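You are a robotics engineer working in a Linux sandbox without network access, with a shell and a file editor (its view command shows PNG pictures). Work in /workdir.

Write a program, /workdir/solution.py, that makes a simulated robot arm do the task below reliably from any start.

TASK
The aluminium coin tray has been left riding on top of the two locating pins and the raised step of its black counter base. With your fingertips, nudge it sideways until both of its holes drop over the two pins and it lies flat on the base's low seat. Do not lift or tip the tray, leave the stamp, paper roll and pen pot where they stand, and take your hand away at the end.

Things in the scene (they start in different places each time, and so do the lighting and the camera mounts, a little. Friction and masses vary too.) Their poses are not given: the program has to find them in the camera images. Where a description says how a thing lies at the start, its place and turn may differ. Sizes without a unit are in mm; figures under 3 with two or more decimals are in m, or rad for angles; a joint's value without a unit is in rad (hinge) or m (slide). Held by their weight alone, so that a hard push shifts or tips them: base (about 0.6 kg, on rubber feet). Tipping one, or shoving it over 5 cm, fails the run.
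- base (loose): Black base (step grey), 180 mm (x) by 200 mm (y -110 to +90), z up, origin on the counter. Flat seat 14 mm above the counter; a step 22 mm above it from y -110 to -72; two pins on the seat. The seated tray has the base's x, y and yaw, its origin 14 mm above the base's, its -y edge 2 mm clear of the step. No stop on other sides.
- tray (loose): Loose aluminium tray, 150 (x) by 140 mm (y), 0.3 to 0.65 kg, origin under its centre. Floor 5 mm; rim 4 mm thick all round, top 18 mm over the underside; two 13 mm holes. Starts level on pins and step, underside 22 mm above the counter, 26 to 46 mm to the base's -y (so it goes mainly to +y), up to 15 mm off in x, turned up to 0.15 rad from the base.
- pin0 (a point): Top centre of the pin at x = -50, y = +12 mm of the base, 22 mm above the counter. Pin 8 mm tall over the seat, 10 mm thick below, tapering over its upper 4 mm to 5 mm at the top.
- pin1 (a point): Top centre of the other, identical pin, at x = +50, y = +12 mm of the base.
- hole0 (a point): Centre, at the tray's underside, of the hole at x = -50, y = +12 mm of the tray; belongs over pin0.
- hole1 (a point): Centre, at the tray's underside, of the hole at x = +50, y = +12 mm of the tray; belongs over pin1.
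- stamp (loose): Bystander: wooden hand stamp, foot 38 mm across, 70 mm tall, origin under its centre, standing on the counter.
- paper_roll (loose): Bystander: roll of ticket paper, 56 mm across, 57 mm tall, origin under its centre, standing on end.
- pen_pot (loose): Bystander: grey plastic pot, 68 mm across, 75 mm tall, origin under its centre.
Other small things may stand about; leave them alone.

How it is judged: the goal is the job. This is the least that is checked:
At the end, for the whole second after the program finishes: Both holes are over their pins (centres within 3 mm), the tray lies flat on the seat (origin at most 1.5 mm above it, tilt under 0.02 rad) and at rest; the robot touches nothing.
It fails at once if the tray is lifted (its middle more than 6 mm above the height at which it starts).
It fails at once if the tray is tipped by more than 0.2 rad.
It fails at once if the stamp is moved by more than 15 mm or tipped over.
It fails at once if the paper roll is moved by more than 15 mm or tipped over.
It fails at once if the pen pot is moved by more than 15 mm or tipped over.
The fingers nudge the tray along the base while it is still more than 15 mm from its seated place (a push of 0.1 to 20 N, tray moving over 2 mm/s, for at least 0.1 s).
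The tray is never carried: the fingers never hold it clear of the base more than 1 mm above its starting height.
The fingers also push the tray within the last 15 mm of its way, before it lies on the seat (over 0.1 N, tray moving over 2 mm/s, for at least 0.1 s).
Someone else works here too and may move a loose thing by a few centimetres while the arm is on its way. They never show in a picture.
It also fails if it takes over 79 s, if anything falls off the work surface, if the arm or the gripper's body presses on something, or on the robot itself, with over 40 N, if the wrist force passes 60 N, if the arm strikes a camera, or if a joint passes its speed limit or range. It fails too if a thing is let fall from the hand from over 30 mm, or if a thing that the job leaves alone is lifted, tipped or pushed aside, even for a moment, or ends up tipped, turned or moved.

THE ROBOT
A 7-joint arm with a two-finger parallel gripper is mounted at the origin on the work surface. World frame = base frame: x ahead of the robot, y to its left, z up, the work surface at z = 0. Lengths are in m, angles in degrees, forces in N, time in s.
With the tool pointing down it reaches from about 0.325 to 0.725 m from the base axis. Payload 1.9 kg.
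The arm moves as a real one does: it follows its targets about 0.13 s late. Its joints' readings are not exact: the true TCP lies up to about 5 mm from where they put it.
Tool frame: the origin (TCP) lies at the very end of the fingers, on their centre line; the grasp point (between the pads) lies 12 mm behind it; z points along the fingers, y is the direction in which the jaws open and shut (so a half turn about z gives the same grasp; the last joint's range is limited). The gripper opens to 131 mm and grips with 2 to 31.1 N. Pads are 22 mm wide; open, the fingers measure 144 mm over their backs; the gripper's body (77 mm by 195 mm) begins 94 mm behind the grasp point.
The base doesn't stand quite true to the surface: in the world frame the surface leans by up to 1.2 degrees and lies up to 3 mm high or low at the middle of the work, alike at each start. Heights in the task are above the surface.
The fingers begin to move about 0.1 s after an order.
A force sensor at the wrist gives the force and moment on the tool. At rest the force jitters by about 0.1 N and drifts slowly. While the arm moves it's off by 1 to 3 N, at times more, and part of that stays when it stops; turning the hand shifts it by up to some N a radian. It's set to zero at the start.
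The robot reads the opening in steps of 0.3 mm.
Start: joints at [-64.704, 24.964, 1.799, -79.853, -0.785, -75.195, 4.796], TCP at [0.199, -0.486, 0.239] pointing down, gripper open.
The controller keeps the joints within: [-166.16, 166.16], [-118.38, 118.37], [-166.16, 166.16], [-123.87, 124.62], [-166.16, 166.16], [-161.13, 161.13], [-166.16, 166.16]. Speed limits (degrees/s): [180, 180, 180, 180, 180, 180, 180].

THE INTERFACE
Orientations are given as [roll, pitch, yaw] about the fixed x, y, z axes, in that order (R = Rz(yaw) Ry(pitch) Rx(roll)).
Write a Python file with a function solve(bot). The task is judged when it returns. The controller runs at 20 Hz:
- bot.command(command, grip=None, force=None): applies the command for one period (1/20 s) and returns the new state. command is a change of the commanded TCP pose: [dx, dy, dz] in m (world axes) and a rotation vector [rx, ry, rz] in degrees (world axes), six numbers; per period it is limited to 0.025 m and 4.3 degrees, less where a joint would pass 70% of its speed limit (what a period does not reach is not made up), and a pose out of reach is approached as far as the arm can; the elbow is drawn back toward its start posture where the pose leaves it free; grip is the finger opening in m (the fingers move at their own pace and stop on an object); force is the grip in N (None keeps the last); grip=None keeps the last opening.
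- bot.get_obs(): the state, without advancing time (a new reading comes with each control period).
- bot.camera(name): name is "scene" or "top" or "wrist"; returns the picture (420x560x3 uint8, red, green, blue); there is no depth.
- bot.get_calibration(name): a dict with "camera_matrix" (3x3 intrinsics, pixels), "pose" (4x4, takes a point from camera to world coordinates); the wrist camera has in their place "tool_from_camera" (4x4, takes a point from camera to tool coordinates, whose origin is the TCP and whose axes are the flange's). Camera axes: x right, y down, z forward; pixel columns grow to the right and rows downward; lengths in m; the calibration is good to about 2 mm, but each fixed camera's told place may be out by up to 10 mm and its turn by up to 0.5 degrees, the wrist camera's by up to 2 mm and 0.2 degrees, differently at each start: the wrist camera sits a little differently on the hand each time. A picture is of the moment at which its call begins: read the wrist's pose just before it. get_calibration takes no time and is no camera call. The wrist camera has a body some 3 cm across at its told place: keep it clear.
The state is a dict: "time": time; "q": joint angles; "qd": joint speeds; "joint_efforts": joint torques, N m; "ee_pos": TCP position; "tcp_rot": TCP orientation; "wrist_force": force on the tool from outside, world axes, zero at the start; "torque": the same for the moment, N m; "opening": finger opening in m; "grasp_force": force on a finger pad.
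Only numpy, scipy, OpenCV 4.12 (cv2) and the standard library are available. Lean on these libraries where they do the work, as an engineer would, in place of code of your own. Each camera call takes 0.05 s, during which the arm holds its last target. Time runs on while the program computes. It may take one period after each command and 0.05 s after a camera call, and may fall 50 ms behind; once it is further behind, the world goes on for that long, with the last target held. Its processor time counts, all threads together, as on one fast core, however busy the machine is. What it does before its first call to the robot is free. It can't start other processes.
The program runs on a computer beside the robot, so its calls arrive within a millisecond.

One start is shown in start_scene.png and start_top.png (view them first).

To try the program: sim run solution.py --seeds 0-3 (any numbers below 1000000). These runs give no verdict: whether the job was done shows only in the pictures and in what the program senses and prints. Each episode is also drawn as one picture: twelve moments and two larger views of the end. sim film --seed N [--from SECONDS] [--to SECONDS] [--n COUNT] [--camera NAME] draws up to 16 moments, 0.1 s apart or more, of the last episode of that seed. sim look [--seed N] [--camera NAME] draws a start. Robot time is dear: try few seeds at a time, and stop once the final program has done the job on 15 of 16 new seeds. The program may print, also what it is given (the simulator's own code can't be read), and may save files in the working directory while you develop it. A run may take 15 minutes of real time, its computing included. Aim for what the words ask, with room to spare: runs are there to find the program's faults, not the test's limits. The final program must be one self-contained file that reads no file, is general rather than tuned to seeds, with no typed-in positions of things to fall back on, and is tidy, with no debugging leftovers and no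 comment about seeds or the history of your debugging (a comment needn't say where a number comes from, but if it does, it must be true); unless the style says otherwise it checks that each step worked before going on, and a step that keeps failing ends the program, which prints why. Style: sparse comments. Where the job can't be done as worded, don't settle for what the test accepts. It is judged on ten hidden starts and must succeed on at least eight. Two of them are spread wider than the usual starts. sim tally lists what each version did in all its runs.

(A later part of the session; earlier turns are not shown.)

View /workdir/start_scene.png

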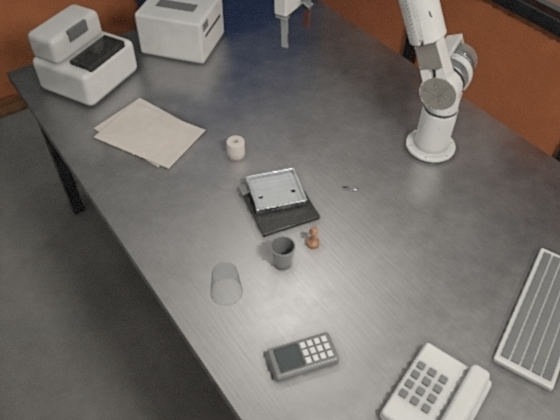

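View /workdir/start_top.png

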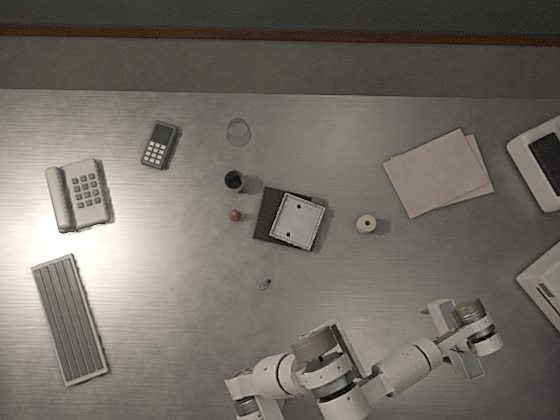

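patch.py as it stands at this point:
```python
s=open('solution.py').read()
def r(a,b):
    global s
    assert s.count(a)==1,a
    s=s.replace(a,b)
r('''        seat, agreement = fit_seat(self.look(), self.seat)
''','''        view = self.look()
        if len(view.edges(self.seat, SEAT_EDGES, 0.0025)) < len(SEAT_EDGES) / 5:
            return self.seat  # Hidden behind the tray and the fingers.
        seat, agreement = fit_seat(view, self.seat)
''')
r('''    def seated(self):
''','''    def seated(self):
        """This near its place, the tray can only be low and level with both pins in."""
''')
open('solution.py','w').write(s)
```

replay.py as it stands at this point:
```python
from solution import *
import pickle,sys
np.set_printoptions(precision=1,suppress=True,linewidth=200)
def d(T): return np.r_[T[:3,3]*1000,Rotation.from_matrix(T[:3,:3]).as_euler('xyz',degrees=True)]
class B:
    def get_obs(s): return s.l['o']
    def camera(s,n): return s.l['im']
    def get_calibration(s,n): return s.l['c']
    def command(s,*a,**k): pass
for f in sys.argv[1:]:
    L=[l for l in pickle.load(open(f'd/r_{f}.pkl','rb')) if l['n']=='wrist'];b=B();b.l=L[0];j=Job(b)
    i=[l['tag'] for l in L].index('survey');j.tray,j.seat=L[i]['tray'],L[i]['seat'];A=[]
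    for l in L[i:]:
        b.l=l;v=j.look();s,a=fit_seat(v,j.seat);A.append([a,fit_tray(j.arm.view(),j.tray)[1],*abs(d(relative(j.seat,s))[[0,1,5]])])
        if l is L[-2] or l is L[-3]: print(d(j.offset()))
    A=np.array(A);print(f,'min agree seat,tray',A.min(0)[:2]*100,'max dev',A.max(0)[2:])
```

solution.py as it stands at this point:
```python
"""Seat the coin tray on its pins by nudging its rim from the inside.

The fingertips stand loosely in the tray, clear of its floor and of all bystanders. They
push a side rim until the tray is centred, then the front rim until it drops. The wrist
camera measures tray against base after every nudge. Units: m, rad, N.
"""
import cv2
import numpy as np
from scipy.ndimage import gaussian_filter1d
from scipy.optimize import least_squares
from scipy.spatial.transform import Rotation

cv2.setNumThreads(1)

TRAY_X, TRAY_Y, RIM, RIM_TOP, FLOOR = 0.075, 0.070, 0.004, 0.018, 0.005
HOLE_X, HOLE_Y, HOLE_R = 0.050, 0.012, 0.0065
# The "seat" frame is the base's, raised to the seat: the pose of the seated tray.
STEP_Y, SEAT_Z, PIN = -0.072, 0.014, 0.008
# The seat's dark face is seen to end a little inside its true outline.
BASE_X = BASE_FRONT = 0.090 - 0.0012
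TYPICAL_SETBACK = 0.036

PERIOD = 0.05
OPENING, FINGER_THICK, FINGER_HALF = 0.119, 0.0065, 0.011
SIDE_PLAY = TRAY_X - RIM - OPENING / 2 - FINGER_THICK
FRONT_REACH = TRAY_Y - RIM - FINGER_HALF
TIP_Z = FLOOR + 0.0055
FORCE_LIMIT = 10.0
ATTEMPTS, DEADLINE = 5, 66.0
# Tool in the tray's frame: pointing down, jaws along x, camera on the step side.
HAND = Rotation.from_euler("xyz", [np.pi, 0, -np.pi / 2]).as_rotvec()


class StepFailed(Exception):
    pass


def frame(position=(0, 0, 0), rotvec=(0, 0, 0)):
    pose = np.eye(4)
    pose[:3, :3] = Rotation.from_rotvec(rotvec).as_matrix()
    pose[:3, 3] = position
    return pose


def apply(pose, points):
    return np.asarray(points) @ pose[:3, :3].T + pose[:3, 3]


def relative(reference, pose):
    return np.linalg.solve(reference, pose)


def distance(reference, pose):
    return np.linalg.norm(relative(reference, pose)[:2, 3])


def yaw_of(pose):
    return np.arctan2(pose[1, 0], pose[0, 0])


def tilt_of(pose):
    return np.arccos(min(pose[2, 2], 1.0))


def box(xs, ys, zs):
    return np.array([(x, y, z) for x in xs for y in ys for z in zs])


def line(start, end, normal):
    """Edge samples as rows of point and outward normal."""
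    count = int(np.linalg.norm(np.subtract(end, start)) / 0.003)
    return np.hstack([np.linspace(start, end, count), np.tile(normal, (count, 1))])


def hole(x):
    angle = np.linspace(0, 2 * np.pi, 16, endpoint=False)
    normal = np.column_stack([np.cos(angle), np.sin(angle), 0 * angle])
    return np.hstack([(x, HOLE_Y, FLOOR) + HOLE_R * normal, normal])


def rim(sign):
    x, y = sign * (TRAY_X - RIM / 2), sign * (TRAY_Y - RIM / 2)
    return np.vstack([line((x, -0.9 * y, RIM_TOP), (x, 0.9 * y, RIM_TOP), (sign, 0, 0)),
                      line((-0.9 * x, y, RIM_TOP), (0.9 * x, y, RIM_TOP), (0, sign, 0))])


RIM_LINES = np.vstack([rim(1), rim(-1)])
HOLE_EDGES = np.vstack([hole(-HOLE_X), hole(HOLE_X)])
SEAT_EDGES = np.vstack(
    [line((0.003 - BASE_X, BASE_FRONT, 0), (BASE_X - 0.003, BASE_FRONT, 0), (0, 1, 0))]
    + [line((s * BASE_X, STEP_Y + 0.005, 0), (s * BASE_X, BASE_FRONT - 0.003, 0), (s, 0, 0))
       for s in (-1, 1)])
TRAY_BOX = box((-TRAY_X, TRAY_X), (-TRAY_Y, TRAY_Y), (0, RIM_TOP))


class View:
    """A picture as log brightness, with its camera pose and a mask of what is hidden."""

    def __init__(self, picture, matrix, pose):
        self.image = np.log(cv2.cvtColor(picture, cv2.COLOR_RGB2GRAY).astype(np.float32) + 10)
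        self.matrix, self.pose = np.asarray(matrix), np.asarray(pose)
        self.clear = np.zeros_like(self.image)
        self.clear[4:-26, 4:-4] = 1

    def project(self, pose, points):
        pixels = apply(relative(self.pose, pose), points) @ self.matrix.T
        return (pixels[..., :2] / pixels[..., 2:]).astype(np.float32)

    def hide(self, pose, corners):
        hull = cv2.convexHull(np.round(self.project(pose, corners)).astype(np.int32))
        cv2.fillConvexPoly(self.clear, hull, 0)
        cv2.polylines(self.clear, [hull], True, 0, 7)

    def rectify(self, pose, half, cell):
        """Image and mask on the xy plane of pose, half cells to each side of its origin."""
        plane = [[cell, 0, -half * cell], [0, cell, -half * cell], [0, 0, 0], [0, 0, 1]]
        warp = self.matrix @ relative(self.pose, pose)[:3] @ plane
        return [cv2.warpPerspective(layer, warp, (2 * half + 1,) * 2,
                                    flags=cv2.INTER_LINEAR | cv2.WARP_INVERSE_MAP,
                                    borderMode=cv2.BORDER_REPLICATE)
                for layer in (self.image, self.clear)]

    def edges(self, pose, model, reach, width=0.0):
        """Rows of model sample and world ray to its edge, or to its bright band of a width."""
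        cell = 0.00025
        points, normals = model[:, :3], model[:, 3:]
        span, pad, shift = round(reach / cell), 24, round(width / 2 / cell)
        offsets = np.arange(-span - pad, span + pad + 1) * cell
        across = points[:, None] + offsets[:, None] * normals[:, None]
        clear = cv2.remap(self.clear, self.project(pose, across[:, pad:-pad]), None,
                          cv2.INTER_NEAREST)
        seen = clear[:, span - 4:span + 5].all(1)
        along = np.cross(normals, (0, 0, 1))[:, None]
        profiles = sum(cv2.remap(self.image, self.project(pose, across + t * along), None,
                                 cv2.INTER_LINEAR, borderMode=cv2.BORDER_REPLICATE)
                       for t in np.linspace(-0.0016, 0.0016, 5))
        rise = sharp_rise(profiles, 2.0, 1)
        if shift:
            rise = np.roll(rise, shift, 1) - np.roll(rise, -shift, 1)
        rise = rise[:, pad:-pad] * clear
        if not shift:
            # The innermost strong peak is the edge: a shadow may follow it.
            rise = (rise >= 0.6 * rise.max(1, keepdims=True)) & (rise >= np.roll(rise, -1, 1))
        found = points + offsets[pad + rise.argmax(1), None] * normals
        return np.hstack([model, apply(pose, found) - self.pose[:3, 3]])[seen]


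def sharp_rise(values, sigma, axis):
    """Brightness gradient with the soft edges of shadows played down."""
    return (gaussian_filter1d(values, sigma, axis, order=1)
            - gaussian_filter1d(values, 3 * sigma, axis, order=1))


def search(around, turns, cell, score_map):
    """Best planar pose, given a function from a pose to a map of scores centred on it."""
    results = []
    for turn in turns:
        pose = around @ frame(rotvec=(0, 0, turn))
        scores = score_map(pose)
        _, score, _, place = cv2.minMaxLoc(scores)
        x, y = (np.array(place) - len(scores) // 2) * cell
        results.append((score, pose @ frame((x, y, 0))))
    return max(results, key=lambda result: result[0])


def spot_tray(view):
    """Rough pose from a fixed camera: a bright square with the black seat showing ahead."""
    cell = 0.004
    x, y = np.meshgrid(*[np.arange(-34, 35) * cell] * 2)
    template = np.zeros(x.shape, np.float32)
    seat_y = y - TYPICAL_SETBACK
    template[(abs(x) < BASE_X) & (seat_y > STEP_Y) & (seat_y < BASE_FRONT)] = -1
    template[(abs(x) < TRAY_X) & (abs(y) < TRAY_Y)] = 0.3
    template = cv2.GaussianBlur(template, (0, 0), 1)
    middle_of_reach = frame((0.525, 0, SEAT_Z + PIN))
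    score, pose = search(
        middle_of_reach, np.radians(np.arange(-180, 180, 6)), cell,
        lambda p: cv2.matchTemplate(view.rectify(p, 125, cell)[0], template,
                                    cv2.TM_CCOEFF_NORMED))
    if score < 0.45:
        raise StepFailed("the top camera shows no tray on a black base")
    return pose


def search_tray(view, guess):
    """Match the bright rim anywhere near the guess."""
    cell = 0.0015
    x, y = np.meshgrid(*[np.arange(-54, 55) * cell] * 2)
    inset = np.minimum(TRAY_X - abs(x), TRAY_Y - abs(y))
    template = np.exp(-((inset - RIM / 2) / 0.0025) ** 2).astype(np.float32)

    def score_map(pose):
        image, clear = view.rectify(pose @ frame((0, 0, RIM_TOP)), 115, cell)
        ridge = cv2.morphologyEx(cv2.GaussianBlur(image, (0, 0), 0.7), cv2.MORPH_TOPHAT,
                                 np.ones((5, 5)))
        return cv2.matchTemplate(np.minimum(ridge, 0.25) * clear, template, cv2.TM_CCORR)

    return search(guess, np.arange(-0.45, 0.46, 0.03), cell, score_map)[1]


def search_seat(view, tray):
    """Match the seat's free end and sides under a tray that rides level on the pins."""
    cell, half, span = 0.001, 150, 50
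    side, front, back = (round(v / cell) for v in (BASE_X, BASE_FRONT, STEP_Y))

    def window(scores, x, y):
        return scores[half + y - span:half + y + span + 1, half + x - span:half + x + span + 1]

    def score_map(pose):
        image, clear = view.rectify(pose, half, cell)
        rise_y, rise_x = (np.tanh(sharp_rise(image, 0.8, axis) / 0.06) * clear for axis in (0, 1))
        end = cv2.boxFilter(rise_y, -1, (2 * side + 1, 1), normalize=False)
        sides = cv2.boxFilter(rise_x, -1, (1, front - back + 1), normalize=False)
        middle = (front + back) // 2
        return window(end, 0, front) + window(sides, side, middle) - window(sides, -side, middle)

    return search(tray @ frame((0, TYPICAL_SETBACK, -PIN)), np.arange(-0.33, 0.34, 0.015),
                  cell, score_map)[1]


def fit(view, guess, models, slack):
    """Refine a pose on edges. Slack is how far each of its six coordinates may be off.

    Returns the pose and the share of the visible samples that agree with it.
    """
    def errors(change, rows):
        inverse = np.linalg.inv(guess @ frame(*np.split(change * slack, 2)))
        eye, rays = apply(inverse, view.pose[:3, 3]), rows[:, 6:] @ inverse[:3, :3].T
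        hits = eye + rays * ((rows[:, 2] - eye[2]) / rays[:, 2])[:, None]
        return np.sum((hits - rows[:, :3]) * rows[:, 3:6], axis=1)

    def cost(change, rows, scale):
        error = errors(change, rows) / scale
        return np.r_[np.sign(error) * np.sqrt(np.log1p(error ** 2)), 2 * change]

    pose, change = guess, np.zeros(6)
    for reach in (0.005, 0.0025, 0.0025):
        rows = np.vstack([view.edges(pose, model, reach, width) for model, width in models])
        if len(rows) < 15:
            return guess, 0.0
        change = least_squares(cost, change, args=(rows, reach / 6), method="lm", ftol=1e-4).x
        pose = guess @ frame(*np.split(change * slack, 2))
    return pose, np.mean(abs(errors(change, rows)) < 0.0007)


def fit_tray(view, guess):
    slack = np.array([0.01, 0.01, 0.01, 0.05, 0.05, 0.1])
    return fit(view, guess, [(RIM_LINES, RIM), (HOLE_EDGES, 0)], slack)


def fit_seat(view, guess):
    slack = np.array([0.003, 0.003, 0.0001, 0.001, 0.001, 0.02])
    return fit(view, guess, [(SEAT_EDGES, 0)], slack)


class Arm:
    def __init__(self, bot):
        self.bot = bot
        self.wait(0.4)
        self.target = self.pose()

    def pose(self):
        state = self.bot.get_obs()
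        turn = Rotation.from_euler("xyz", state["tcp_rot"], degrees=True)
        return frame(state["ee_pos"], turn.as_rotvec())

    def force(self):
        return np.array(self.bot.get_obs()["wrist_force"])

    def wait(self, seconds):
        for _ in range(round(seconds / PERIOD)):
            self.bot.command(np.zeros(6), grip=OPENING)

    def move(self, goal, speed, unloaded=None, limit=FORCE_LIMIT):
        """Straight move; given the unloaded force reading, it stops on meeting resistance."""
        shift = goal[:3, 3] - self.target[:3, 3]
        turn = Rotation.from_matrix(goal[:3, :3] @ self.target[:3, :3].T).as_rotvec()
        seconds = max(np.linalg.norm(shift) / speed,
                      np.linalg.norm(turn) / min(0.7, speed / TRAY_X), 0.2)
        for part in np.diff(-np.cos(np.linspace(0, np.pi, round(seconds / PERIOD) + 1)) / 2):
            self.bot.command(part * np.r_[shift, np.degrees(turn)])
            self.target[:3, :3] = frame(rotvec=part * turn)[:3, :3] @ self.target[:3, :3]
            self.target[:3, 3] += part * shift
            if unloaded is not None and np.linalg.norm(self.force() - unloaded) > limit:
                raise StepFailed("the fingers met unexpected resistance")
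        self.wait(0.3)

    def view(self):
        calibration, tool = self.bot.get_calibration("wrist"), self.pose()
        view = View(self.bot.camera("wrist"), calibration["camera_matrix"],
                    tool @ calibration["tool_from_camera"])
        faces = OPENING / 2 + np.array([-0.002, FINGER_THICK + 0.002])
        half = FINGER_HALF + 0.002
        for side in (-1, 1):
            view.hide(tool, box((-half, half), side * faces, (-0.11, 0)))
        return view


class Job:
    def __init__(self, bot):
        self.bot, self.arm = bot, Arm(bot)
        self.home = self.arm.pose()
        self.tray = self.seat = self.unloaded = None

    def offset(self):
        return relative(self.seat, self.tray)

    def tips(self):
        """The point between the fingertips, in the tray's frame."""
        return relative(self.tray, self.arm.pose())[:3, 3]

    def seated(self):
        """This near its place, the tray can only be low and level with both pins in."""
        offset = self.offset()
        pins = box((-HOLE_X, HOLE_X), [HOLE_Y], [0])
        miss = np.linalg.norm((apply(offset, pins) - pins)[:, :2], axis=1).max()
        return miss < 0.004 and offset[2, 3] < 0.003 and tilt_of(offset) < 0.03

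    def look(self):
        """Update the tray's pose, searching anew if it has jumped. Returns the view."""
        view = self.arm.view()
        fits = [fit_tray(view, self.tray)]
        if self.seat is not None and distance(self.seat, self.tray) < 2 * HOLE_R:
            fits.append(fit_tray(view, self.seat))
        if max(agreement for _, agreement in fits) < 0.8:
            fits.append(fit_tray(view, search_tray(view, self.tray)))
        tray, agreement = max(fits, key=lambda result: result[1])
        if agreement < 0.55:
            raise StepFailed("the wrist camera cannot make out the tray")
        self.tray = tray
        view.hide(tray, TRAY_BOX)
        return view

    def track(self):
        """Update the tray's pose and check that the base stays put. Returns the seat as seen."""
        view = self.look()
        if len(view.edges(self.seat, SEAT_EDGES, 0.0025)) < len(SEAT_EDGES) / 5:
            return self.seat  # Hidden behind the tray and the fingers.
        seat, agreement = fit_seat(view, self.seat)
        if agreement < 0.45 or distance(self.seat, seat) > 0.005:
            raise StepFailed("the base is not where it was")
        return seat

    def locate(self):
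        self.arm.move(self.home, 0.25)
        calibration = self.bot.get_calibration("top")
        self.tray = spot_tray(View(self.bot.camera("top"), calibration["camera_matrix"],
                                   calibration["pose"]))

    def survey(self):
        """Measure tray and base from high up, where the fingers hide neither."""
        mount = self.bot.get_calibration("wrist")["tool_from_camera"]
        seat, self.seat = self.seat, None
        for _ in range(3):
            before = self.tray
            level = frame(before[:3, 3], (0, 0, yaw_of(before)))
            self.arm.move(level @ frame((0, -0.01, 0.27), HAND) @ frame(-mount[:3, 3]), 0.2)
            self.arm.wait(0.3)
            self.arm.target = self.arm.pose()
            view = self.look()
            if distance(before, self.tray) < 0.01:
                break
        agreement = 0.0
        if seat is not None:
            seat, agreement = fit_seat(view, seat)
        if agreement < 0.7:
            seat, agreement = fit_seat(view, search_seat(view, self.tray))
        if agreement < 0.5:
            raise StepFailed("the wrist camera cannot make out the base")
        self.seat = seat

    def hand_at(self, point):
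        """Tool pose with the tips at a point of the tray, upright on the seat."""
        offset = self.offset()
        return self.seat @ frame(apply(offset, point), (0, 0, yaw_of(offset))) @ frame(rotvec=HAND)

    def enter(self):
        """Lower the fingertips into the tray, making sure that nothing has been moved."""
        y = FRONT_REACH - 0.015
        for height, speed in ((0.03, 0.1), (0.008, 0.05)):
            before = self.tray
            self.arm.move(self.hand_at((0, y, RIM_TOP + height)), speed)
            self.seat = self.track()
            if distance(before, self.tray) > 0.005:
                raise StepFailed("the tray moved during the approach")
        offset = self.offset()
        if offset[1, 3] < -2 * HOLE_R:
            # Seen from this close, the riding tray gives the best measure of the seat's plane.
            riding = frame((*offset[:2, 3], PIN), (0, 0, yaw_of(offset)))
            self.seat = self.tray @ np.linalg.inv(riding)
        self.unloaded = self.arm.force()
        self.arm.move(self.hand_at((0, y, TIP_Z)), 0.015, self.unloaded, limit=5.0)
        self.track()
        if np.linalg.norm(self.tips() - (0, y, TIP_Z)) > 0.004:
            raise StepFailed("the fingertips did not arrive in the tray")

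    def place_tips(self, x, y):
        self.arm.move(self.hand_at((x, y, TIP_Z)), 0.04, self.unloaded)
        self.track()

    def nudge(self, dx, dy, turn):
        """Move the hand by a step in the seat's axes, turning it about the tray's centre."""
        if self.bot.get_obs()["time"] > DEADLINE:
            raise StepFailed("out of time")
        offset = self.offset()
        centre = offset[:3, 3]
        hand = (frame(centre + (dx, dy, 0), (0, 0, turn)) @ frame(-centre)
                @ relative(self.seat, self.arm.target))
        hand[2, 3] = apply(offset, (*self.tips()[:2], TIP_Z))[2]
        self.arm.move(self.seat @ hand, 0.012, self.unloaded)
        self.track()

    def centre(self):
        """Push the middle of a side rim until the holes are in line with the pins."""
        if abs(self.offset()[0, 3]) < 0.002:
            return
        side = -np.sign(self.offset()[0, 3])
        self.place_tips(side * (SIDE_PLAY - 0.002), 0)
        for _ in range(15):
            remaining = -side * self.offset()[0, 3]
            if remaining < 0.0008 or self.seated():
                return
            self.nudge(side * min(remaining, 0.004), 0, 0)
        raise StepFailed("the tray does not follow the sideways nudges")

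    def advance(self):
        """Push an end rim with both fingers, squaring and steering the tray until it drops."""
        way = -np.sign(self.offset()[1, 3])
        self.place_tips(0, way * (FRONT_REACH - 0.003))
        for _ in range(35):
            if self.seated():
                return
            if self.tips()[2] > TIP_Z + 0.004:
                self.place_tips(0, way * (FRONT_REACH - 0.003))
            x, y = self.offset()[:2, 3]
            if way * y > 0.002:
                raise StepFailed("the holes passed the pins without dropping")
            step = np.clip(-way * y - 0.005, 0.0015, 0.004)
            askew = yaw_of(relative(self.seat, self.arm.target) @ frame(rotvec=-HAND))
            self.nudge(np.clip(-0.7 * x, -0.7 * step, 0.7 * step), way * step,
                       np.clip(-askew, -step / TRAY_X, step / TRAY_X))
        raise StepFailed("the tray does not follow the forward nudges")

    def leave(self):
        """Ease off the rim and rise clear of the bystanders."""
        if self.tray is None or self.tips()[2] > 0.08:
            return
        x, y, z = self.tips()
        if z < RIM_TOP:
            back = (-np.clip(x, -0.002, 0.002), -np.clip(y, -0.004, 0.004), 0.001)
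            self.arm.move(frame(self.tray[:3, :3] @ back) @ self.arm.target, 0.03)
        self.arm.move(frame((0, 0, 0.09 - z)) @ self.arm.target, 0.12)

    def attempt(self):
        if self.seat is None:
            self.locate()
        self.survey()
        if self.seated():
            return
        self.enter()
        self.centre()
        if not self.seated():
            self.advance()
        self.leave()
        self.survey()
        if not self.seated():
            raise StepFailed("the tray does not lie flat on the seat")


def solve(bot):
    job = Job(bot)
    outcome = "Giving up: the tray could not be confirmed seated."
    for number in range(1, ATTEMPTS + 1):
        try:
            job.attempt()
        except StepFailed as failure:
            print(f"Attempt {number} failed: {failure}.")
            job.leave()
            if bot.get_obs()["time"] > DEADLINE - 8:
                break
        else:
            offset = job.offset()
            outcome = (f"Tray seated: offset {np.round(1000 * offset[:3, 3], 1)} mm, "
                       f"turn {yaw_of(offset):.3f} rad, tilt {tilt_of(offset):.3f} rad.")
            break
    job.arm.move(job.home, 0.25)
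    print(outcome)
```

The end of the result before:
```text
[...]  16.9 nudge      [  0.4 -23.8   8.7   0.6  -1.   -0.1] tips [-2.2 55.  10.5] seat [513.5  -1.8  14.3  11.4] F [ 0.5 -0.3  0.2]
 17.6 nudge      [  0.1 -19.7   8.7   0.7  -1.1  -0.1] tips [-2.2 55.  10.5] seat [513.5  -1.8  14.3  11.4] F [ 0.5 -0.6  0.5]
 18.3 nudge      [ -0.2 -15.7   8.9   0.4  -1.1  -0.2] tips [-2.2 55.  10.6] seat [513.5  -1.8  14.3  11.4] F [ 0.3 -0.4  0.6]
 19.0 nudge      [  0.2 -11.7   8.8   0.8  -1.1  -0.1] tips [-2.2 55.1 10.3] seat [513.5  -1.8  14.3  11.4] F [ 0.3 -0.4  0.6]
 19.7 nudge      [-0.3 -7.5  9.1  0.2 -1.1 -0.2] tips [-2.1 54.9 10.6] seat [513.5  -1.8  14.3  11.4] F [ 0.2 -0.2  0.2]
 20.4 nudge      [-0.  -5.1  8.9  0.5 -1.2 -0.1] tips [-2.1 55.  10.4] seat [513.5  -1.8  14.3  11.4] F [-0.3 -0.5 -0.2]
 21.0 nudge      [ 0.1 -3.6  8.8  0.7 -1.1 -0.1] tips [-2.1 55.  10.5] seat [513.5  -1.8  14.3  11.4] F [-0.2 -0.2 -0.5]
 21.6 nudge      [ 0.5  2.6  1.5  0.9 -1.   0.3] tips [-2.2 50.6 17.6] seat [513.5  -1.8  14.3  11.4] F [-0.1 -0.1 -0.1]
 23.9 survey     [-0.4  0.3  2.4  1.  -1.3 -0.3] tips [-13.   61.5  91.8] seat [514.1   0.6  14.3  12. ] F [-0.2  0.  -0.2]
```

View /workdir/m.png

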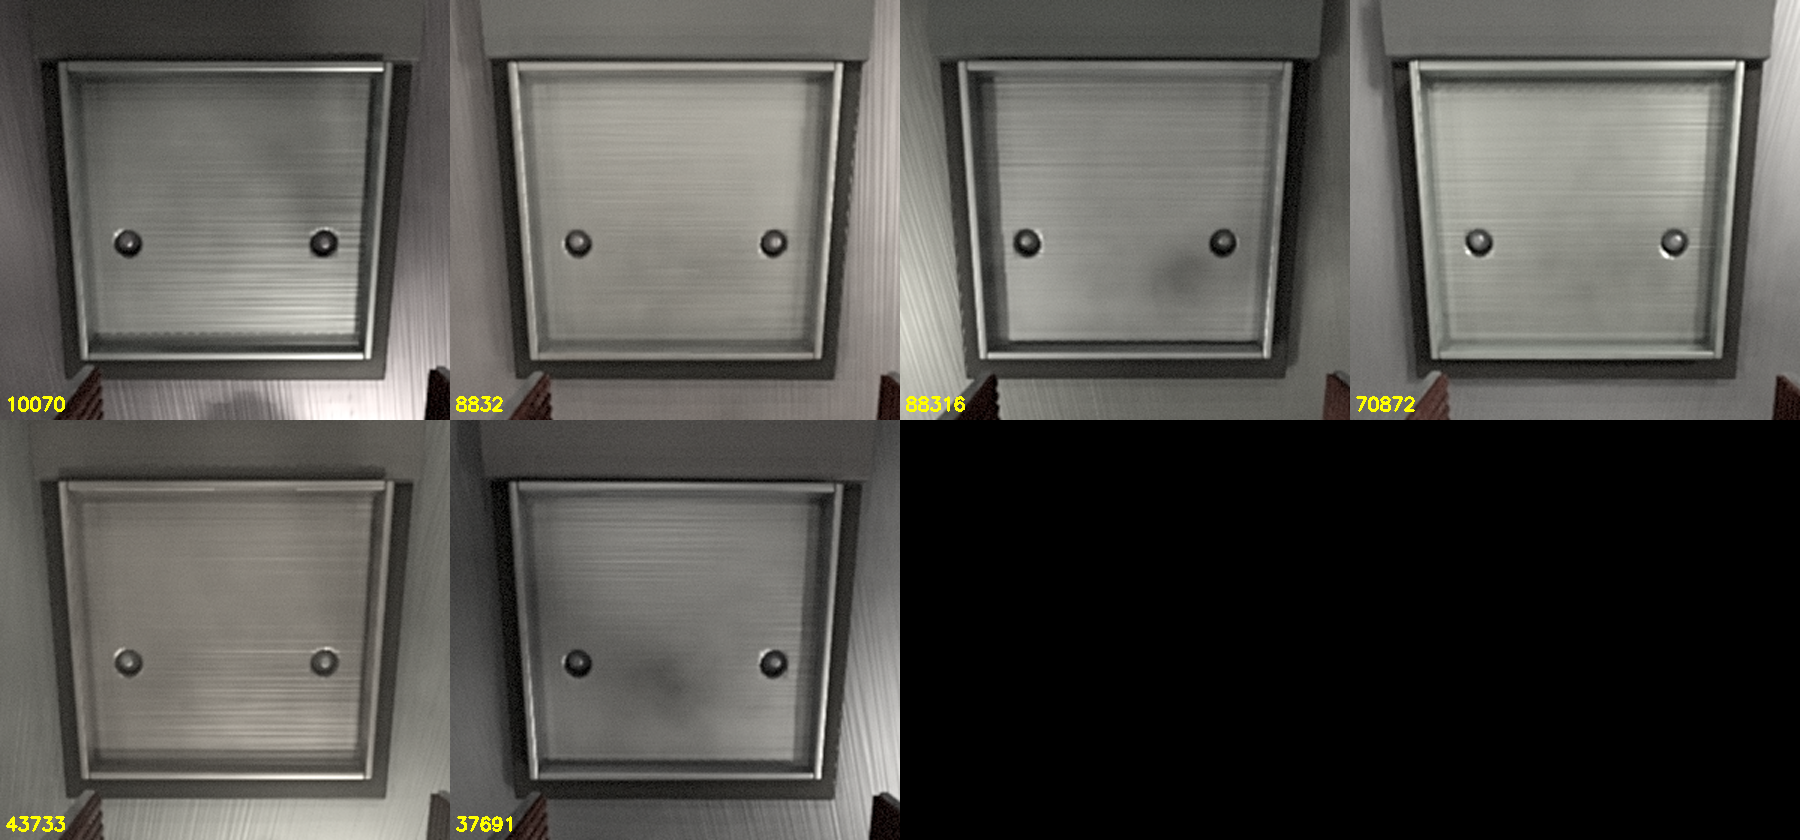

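```bash
cd /workdir; (cat p0.py; cat <<'E'
r(s[s.index('''        offset = self.offset()
        if offset[1, 3] < -2'''):s.index('        self.unloaded = self.arm.force()')],'')
open('solution.py','w').write(s)
E
) > patch.py; python3 patch.py
cat > marg.py <<'E'
import solution as S,pickle,glob,numpy as np,cv2
o=S.search
def se(a,turns,cell,f):
    R=[o(a,[t],cell,f) for t in turns];b=max(R,key=lambda r:r[0])
    print(round(b[0],2),'elsewhere',round(max([r[0] for r in R if S.distance(r[1],b[1])>.1]+[0]),2),'other yaw',round(max(r[0] for r in R if abs(S.yaw_of(S.relative(r[1],b[1])))>.6),2));return b
S.search=se
for f in glob.glob('d/r_*'):
    l=pickle.load(open(f,'rb'))[0];S.spot_tray(S.View(l['im'],l['c']['camera_matrix'],l['c']['pose']))
E
python3 marg.py
(cat solution.py tail.py; cat <<'E'
_e=Job.enter;_t=Job.track;_l=Job.leave
def e(s):
    _e(s)
    if not hasattr(s,'bad'): s.bad=True;s.seat=s.seat@frame((.007,0,0))
def t(s):
    if getattr(s,'bad',False): s.look();return s.seat
    return _t(s)
def l(s):
    if hasattr(s,'bad'): s.bad=False
    _l(s)
Job.enter,Job.track,Job.leave=e,t,l
E
) > fault.py; sim run fault.py --seeds 11
```

```text
0.71 elsewhere 0.63 other yaw 0.63
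0.76 elsewhere 0.6 other yaw 0.59
0.76 elsewhere 0.63 other yaw 0.63
0.74 elsewhere 0.69 other yaw 0.69
0.81 elsewhere 0.6 other yaw 0.6
0.67 elsewhere 0.56 other yaw 0.56
0.81 elsewhere 0.61 other yaw 0.61
0.79 elsewhere 0.62 other yaw 0.62
0.81 elsewhere 0.62 other yaw 0.62
0.7 elsewhere 0.65 other yaw 0.65
0.75 elsewhere 0.71 other yaw 0.71
seed 11: ran (71.88 s, 2.67 s of it while the program computed)
  peaks (forces smoothed over 0.04 s; joint_speed as a share of its limit): {'wrist_N': 10.9, 'joint_speed': 0.44}
  printed:
      6.1 survey     [-10.7 -27.1   8.    0.   -0.   -6.6] tips [-12.7  61.6  92.7] seat [519.8  31.3  14.5 -18.7] F [-0.1 -0.1  0.4]
      9.2 enter      [-11.1 -26.3   7.9  -0.9  -0.4  -6.3] tips [-0.1 40.  10.3] seat [519.3  30.2  14.5 -18.9] F [-0.1 -0.1 -0. ]
     10.5 place_tips [-18.1 -26.6   7.9  -0.8  -0.5  -6.4] tips [ 3.1  0.3 10.6] seat [525.9  27.9  14.5 -18.9] F [ 0.3  0.6 -0. ]
     11.2 nudge      [-17.9 -26.6   7.8  -0.7  -0.3  -6.3] tips [ 6.2  1.  10.5] seat [525.9  27.9  14.5 -18.9] F [-1.3  0.5  1.1]
     11.9 nudge      [-13.5 -26.8   7.9  -0.8  -0.6  -6.6] tips [ 6.3  0.9 10.2] seat [525.9  27.9  14.5 -18.9] F [-1.2  0.7  1. ]
     12.6 nudge      [ -9.6 -26.9   8.   -0.9  -0.5  -6.5] tips [ 6.3  0.9 10.3] seat [525.9  27.9  14.5 -18.9] F [-0.7  0.3 -0.7]
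     13.3 nudge      [ -5.4 -26.7   7.4  -0.5  -0.3  -6.2] tips [ 6.1  0.9 11. ] seat [525.9  27.9  14.5 -18.9] F [-0.8  0.8 -0.9]
     14.0 nudge      [ -1.1 -26.7   7.5  -0.6  -0.3  -6.2] tips [ 6.1  0.9 10.5] seat [525.9  27.9  14.5 -18.9] F [-1.   0.7  0.7]
     14.6 nudge      [ -0.3 -26.7   7.4  -0.5  -0.2  -6.3] tips [ 6.1  1.  10.5] seat [525.9  27.9  14.5 -18.9] F [-1.5  0.8  1.5]
     16.2 place_tips [  0.  -26.3   7.5  -0.5  -0.5  -6.2] tips [-0.2 51.6 10.4] seat [525.9  27.9  14.5 -18.9] F [ 0.   0.2 -0.1]
     17.0 nudge      [ -0.3 -24.1   7.4  -0.4  -0.3  -4. ] tips [-1.2 53.4 10.1] seat [525.9  27.9  14.5 -18.9] F [-0.5 -0.3 -0.9]
     17.7 nudge      [  0.2 -19.6   7.3  -0.4  -0.4  -0.9] tips [-1.  53.4 10.5] seat [525.9  27.9  14.5 -18.9] F [ 0.1 -0.5 -1. ]
     18.4 nudge      [  1.1 -16.8   7.3  -0.4  -0.2   0. ] tips [-1.2 54.2 10.7] seat [525.9  27.9  14.5 -18.9] F [-0.4 -0.7  0.1]
     19.1 nudge      [  0.5 -12.6   7.3  -0.4  -0.4   0. ] tips [-1.3 54.1 10.5] seat [525.9  27.9  14.5 -18.9] F [-0.2 -0.8  0.7]
     19.8 nudge      [-0.3 -8.7  7.2 -0.4 -0.3  0. ] tips [-1.2 54.1 10.5] seat [525.9  27.9  14.5 -18.9] F [-0.2 -0.9  0.8]
     20.5 nudge      [ 0.1 -5.1  7.2 -0.4 -0.3  0.1] tips [-1.2 54.1 10.4] seat [525.9  27.9  14.5 -18.9] F [-0.4 -0.8  0.6]
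     21.0 nudge      [ 0.1 -3.2  7.2 -0.4 -0.3  0.1] tips [-1.2 54.  10.4] seat [525.9  27.9  14.5 -18.9] F [-0.5 -0.5  0.7]
     21.6 nudge      [-0.  -2.   7.1 -0.3 -0.3  0.1] tips [-1.2 54.1 10.4] seat [525.9  27.9  14.5 -18.9] F [-0.4 -1.   0.7]
     22.1 nudge      [-0.1 -0.4  7.   0.3 -0.4  0. ] tips [-1.2 54.1 10. ] seat [525.9  27.9  14.5 -18.9] F [-0.7 -0.8  0.9]
     22.7 nudge      [-0.   1.3  6.9  0.6 -0.4  0. ] tips [-1.2 54.  10.2] seat [525.9  27.9  14.5 -18.9] F [-0.1 -0.8  0.7]
     23.2 nudge      [-0.   2.8  6.9  0.8 -0.4 -0. ] tips [-1.2 54.  10.2] seat [525.9  27.9  14.5 -18.9] F [-0.3 -1.   0.5]
    Attempt 1 failed: the holes passed the pins without dropping.
     25.9 survey     [7.8 5.4 8.  0.  0.  1.2] tips [-13.6  69.1  87.3] seat [518.1  28.7  12.8 -20.6] F [ 0.1 -0.2  0. ]
     29.1 enter      [7.8 3.7 7.2 0.1 0.1 2.3] tips [-0.  39.9 10.7] seat [518.4  29.8  12.9 -21.7] F [0.  0.2 0.1]
     30.6 place_tips [ 1.   1.6  1.4 -3.2  1.5  2.2] tips [ 3.5  1.  16.7] seat [518.4  29.8  12.9 -21.7] F [0.1 0.6 0.1]
     31.6 nudge      [ 1.   1.6  1.2 -3.5  1.   2.2] tips [ 3.3  1.1 13. ] seat [518.4  29.8  12.9 -21.7] F [-2.9  0.4 10. ]
    Attempt 2 failed: the fingers met unexpected resistance.
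     34.3 survey     [ 2.  -3.2  8.   0.  -0.   0.9] tips [-9.6 61.  92.6] seat [517.9  35.    6.6 -19. ] F [-0.1  0.5  0.2]
     37.5 enter      [ 2.8 -4.3  7.2 -0.5  0.   0.9] tips [-0.3 40.9 10.7] seat [517.1  36.2   6.6 -19. ] F [-0.1  0.4 -0.1]
     38.8 place_tips [ 2.7 -4.8  7.5 -0.2 -0.3  0.8] tips [-3.1  1.5 10.1] seat [517.1  36.2   6.6 -19. ] F [-0.2  0.3 -0. ]
     39.4 nudge      [ 2.2 -4.5  7.5 -0.1 -0.4  0.5] tips [-3.8  1.4 10.6] seat [517.1  36.2   6.6 -19. ] F [ 2.5 -0.4 -2.2]
     40.0 nudge      [-1.5 -4.7  7.5 -0.1 -0.3  0.7] tips [-3.9  1.3 10.3] seat [517.1  36.2   6.6 -19. ] F [ 2.4 -0.6 -2.7]
     41.7 place_tips [-1.2 -4.   7.3 -0.3 -0.1 -0.5] tips [-1.8 52.  10.8] seat [517.1  36.2   6.6 -19. ] F [-0.3 -0.  -0.2]
     42.3 nudge      [-1.2 -3.9  7.3 -0.4 -0.  -0.5] tips [-0.7 53.4 10.3] seat [517.1  36.2   6.6 -19. ] F [-0.9 -0.3  0.1]
     42.9 nudge      [-0.1 -3.1  7.2  0.1  0.1 -0.2] tips [-0.4 54.2 10. ] seat [517.1  36.2   6.6 -19. ] F [-0.9 -0.6 -0.4]
     43.5 nudge      [ 0.3 -2.8  7.3 -0.   0.2  0.1] tips [-0.5 54.3 10.1] seat [517.1  36.2   6.6 -19. ] F [-1.6 -2.9 -2. ]
    Attempt 3 failed: the base is not where it was.
     46.4 survey     [ 2.8 -1.2  8.2  0.2 -0.  -0. ] tips [-13.1  62.1  91.8] seat [515.5  38.1   6.6 -18.9] F [-0.2  0.  -0.3]
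     49.6 enter      [ 3.7 -2.5  7.3  0.  -0.1  0.1] tips [ 0.2 40.  10.8] seat [514.6  39.4   6.6 -19. ] F [-0.2  0.1  0.4]
     51.0 place_tips [ 3.6 -2.9  7.4 -0.1 -0.2  0.1] tips [-2.8  0.7 10.5] seat [514.6  39.4   6.6 -19. ] F [-0.1 -0.3  0.5]
     51.7 nudge      [ 2.5 -3.4  7.5  0.1 -0.3 -0.1] tips [-3.9  0.4 10.7] seat [514.6  39.4   6.6 -19. ] F [ 2.4 -2.8 -1.9]
     52.2 nudge      [-1.7 -2.3  7.6 -0.  -0.3 -0.3] tips [-3.9  0.4 10.3] seat [514.6  39.4   6.6 -19. ] F [ 2.3 -1.3 -2.1]
     53.9 place_tips [-1.5 -1.7  7.3 -0.2  0.1 -0.2] tips [-0.2 51.4 11. ] seat [514.6  39.4   6.6 -19. ] F [-0.3  0.2  0.2]
     54.5 nudge      [-1.6 -1.7  7.2 -0.2  0.1 -0.3] tips [ 0.5 53.1 10.6] seat [514.6  39.4   6.6 -19. ] F [-0.  -0.   0.1]
     55.1 nudge      [-1.5 -1.7  7.3 -0.2  0.1 -0.3] tips [ 1.3 54.  10.3] seat [514.6  39.4   6.6 -19. ] F [-0.9 -0.9  0.7]
    Attempt 4 failed: the base is not where it was.
     58.0 survey     [ 2.6 -1.2  8.3  0.2 -0.   0. ] tips [-12.8  61.4  91.7] seat [512.2  40.7   6.5 -19. ] F [0.1 0.3 0.1]
     61.2 enter      [ 3.5 -2.5  7.4  0.   0.1  0.1] tips [ 0.1 40.  10.9] seat [511.4  42.    6.5 -19. ] F [ 0.3 -0.   0.1]
     62.6 place_tips [ 3.4 -3.   7.5 -0.1 -0.3  0. ] tips [-2.8  0.7 10.5] seat [511.4  42.    6.5 -19. ] F [ 0.2  0.4 -0.3]
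     63.3 nudge      [ 2.5 -3.4  7.6  0.  -0.2 -0.1] tips [-3.9  0.4 10.7] seat [511.4  42.    6.5 -19. ] F [ 2.4 -2.5 -2.2]
     63.8 nudge      [-1.6 -2.5  7.6  0.  -0.1 -0.3] tips [-3.9  0.4 10.4] seat [511.4  42.    6.5 -19. ] F [ 2.6 -1.5 -2.5]
     65.5 place_tips [-1.4 -1.8  7.3 -0.2  0.1 -0.3] tips [-0.2 51.3 11.1] seat [511.4  42.    6.5 -19. ] F [ 0.  -0.3  0.1]
     66.1 nudge      [-1.4 -1.8  7.2 -0.2  0.1 -0.3] tips [ 0.4 53.1 10.6] seat [511.4  42.    6.5 -19. ] F [-0.1 -0.2 -0. ]
    Attempt 5 failed: out of time.
    Giving up: the tray could not be confirmed seated.
    log 63651
seed 11 drawn, picture: /workdir/pics/film_17_11.png
1 run
```

```bash
cd /workdir; python3 -c "
import pickle,cv2,numpy as np
L=[l for l in pickle.load(open('d/r_63651.pkl','rb')) if 28.8<l['o']['time']<32 or 37.3<l['o']['time']<39]
for l in L: print(l['o']['time'],l['o']['opening'],l['o']['wrist_force'],l['o']['torque'],l['o']['ee_pos'])
R=[cv2.resize(L[i]['im'][60:400,80:500],None,fx=2,fy=2,interpolation=cv2.INTER_CUBIC) for i in (0,1,2,4)]
cv2.imwrite('m.png',np.vstack([np.hstack(R[:2]),np.hstack(R[2:])])[...,::-1])"
```

View /workdir/m.png

```text
28.9917 0.118916 [-0.27103939 -0.16018407  0.40847897] [-0.0379326   0.02665958 -0.00460628] [0.53966717 0.06659472 0.03437614]
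30.4 0.118916 [-0.2847567   0.03006916  0.1167027 ] [-0.0562023   0.01773719 -0.00254432] [0.5237032  0.03022101 0.03098501]
31.3833 0.118916 [-3.36131911 -0.01878825 10.09323162] [0.10998568 0.48701993 0.04111223] [0.52344522 0.0304123  0.0272148 ]
37.3417 0.118916 [-0.44730767  0.24062914  0.20656463] [-0.00036685  0.00320568 -0.00528699] [0.53076621 0.0703654  0.0239178 ]
38.75 0.118916 [-0.43309152 -0.13928379  0.27728606] [ 0.01278305 -0.00606479  0.00304552] [0.51549288 0.03343933 0.02416321]
```

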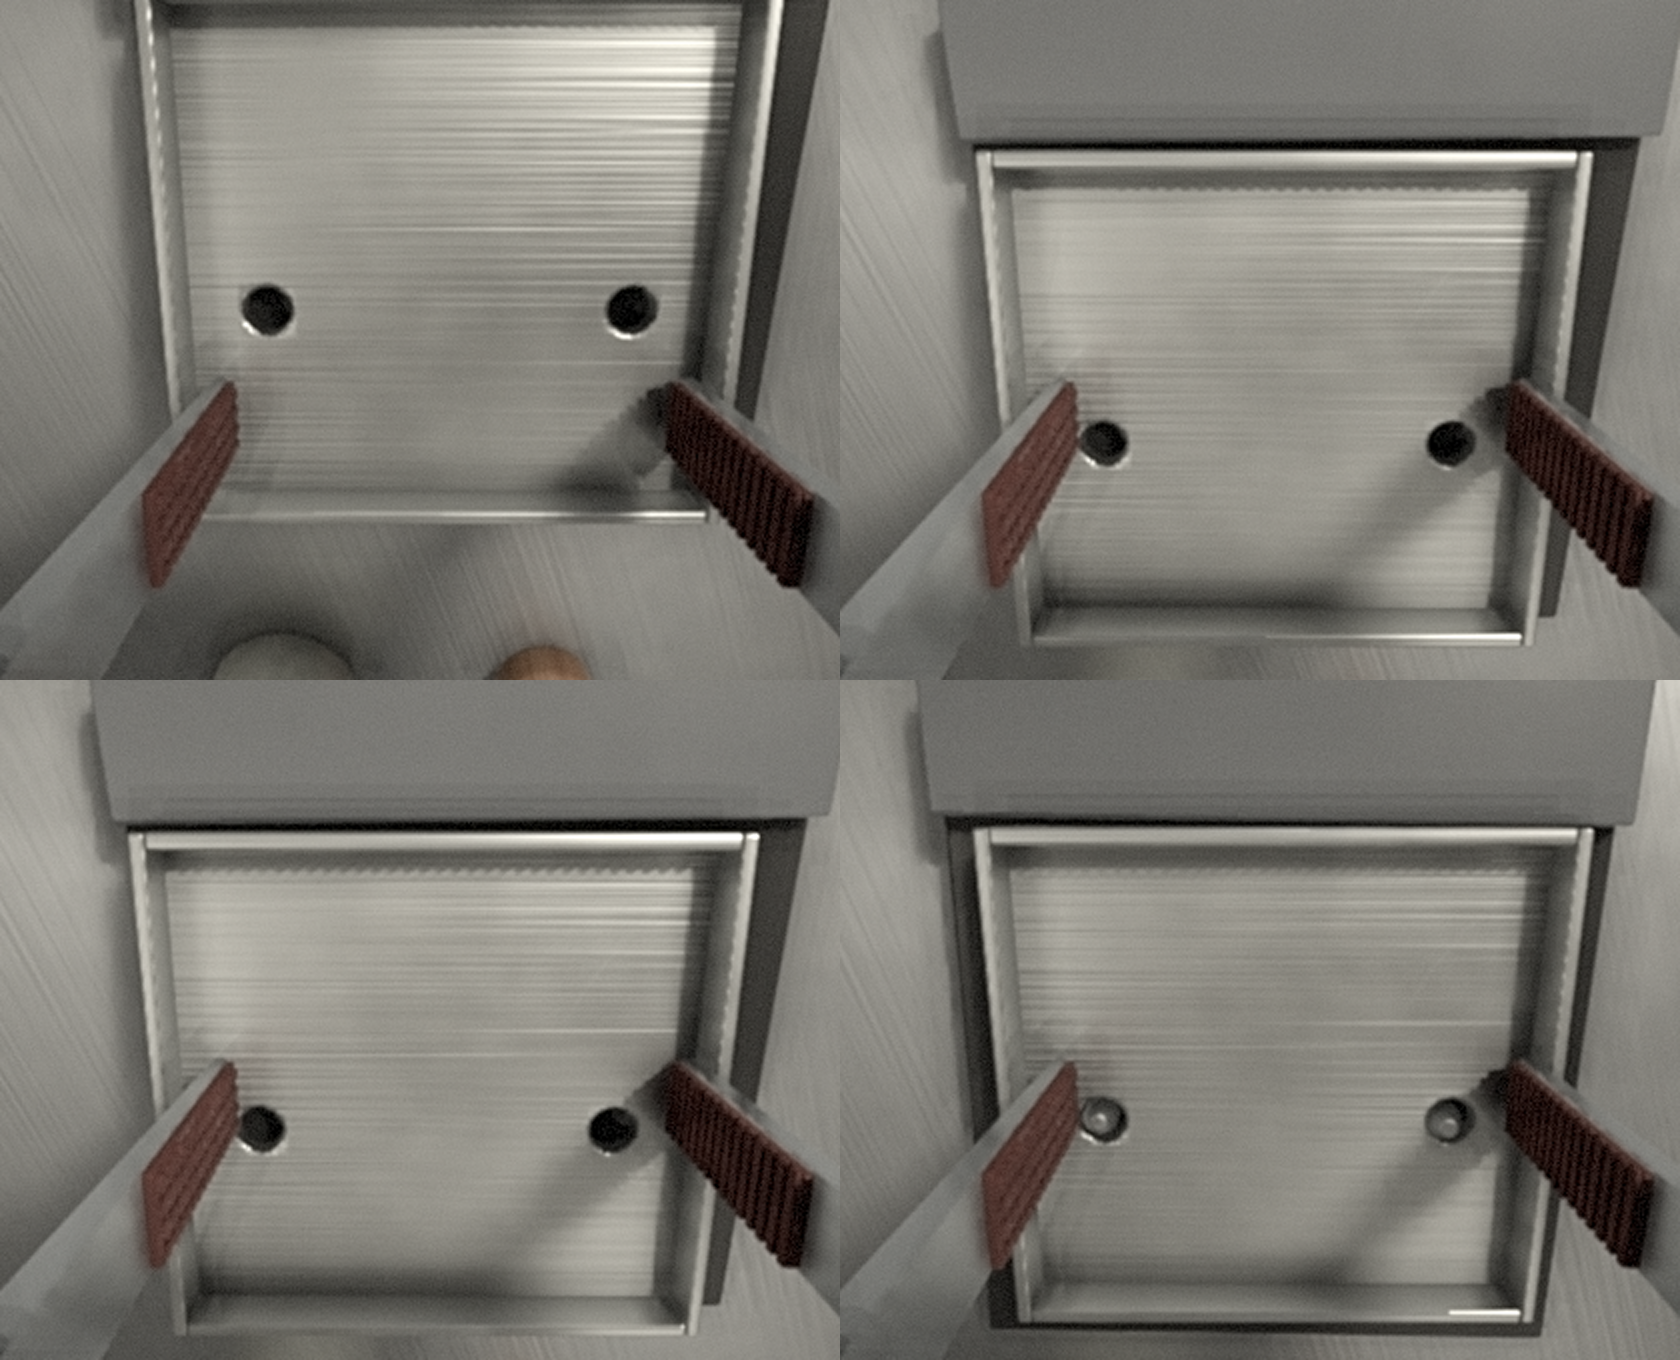

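```bash
cd /workdir; (cat p0.py; cat <<'E'
r(s[s.index('def spot_tray'):s.index('def search_tray')],'''def spot_tray(view):
    """Rough pose from a fixed camera: a bright square with the black seat showing ahead."""
    def detail(image):
        return cv2.GaussianBlur(image, (0, 0), 1) - cv2.GaussianBlur(image, (0, 0), 6)

    def score_map(pose):
        image = np.tanh(detail(view.rectify(pose, 125, cell)[0]) / 0.3)
        return cv2.matchTemplate(image, template, cv2.TM_CCOEFF_NORMED)

    cell = 0.004
    x, y = np.meshgrid(*[np.arange(-38, 39) * cell] * 2)
    sketch = np.zeros(x.shape, np.float32)
    seat_y = y - TYPICAL_SETBACK
    sketch[(abs(x) < BASE_X) & (seat_y > STEP_Y) & (seat_y < BASE_FRONT)] = -1
    sketch[(abs(x) < TRAY_X) & (abs(y) < TRAY_Y)] = 0.3
    template = detail(sketch)
    middle_of_reach = frame((0.525, 0, SEAT_Z + PIN))
    score, pose = search(middle_of_reach, np.radians(np.arange(-180, 180, 5)), cell, score_map)
    if score < 0.45:
        raise StepFailed("the top camera shows no tray on a black base")
    return pose


''')
r('''def search_seat(view, tray):
    """Match the seat's free end and sides under a tray that rides level on the pins."""''','''def search_seat(view, tray, plane):
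    """Match the seat's free end and sides in the given plane, near the tray."""''')
r('''    return search(tray @ frame((0, TYPICAL_SETBACK, -PIN)), np.arange(-0.33, 0.34, 0.015),
''','''    over = relative(plane, tray)
    under = plane @ frame((*over[:2, 3], 0), (0, 0, yaw_of(over)))
    return search(under @ frame((0, TYPICAL_SETBACK, 0)), np.arange(-0.33, 0.34, 0.015),
''')
r('search_seat(view, self.tray)','search_seat(view, self.tray, plane)')
r('''        agreement = 0.0
''','''        # Before any push the tray rides level, which gives the plane of the seat.
        plane = self.tray @ frame((0, 0, -PIN)) if self.plane is None else self.plane
        agreement = 0.0
''')
r('''the base")
        self.seat = seat
''','''the base")
        self.seat, self.plane = seat, plane
''')
r('self.seat = self.unloaded','self.seat = self.plane = self.unloaded')
r('''        rows = np.vstack([view.edges(pose, model, reach, width) for model, width in models])
        if len(rows) < 15:
            return guess, 0.0
        change = least_squares(cost, change, args=(rows, reach / 6), method="lm", ftol=1e-4).x
''','''        found = [view.edges(pose, model, reach, width) for model, width in models]
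        if min(map(len, found)) < 8:
            return guess, 0.0
        change = least_squares(cost, change, args=(np.vstack(found), reach / 6),
                               method="lm", ftol=1e-4).x
''')
r('np.mean(abs(errors(change, rows)) < 0.0007)','np.mean([np.mean(abs(errors(change, rows)) < 0.0007) for rows in found])')
r('the share of the visible samples that agree with it.','the share of samples that agree with it, averaged over the models.')
r('''            self.nudge(side * min''','''            if self.tips()[2] > TIP_Z + 0.004:
                self.place_tips(0, 0)
            self.nudge(side * min''')
r('''    def place_tips(self, x, y):
''','''    def place_tips(self, x, y):
        height = self.tips()[2]
        if height > TIP_Z + 0.004:
            self.arm.move(self.hand_at((x, y, height)), 0.04, self.unloaded)
''')
s=s.replace('TIP_Z + 0.004','TIP_TOO_HIGH')
r('FORCE_LIMIT = 10.0','TIP_TOO_HIGH = TIP_Z + 0.004\nFORCE_LIMIT = 10.0')
open('solution.py','w').write(s)
E
) > patch.py; python3 patch.py; python3 marg.py
sed -i 's/if l is L\[-2\] or l is L\[-3\]:/if l is L[-1] or (f=="63651" and 23<l["o"]["time"]<38):/' replay.py; OMP_NUM_THREADS=1 python3 replay.py 10070 8832 88316 70872 43733 37691 6260 49221 62796 63651
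```

```text
0.77 elsewhere 0.42 other yaw 0.5
0.79 elsewhere 0.54 other yaw 0.54
0.8 elsewhere 0.49 other yaw 0.49
0.73 elsewhere 0.49 other yaw 0.51
0.78 elsewhere 0.54 other yaw 0.54
0.84 elsewhere 0.52 other yaw 0.52
0.74 elsewhere 0.41 other yaw 0.5
0.8 elsewhere 0.46 other yaw 0.5
0.8 elsewhere 0.52 other yaw 0.52
0.74 elsewhere 0.56 other yaw 0.56
0.71 elsewhere 0.52 other yaw 0.55
0.7 elsewhere 0.58 other yaw 0.58
[ 0.3  1.2  0.5 -0.5 -0.3  0.2]
10070 min agree seat,tray [97.7 77.5] max dev [0.5 0.9 0.2]
[-0.2  2.2  0.5  0.  -0.6  0.3]
8832 min agree seat,tray [92.  78.1] max dev [1.  0.8 0.4]
[ 0.1  1.5  0.3  0.3 -0.  -0.1]
88316 min agree seat,tray [70.  73.4] max dev [0.7 0.8 0.1]
[ 0.6  1.8  1.2  0.2 -0.1  0.3]
70872 min agree seat,tray [93.8 68.5] max dev [0.4 0.7 0.2]
[ 0.1  2.5  0.2 -1.   0.1  0.4]
43733 min agree seat,tray [91.8 77.5] max dev [0.3 0.8 0.4]
[ 0.4  1.2  0.9  0.2 -0.1  0.4]
37691 min agree seat,tray [85.6 82.8] max dev [0.7 0.5 0.1]
[ 0.6  2.2  0.5 -0.4 -0.2  0.3]
6260 min agree seat,tray [ 0.  73.4] max dev [1.  1.2 0.2]
[ 0.4  1.6  0.8 -0.2 -0.3 -0.2]
49221 min agree seat,tray [91.9 77.4] max dev [1.  0.7 0.2]
[-0.1  2.2  0.3  0.  -0.4 -0. ]
62796 min agree seat,tray [100.   67.2] max dev [0.5 0.3 0.3]
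[ 6.8  1.6  6.9  0.8 -0.4 -0.2]
[ 7.1  1.5  6.7  4.9  0.1 -0.7]
[ 7.   0.7  6.1  4.8 -0.3 -0.7]
[ 7.1  0.8  5.9  5.   0.3 -0.7]
[ 7.1  0.9  5.9  5.   0.2 -0.7]
[ 2.3  1.  -4.1  4.8  1.4 -0.5]
[-0.2 -1.2 -0.8 -0.6 -2.8 -1.1]
[-1.1 -0.2  0.2 -0.3 -0.3  0.6]
[-1.3 -0.6 -0.3 -0.4 -0.2  0.6]
[-1.3 -0.5 -0.5 -0.5 -0.2  0.6]
[-1.4 -0.5 -0.7 -0.6 -0.1  0.6]
[-12.9   5.7  -0.6  -0.3   0.   -0.6]
63651 min agree seat,tray [63.2 57.6] max dev [7.7 4.2 0.7]
```

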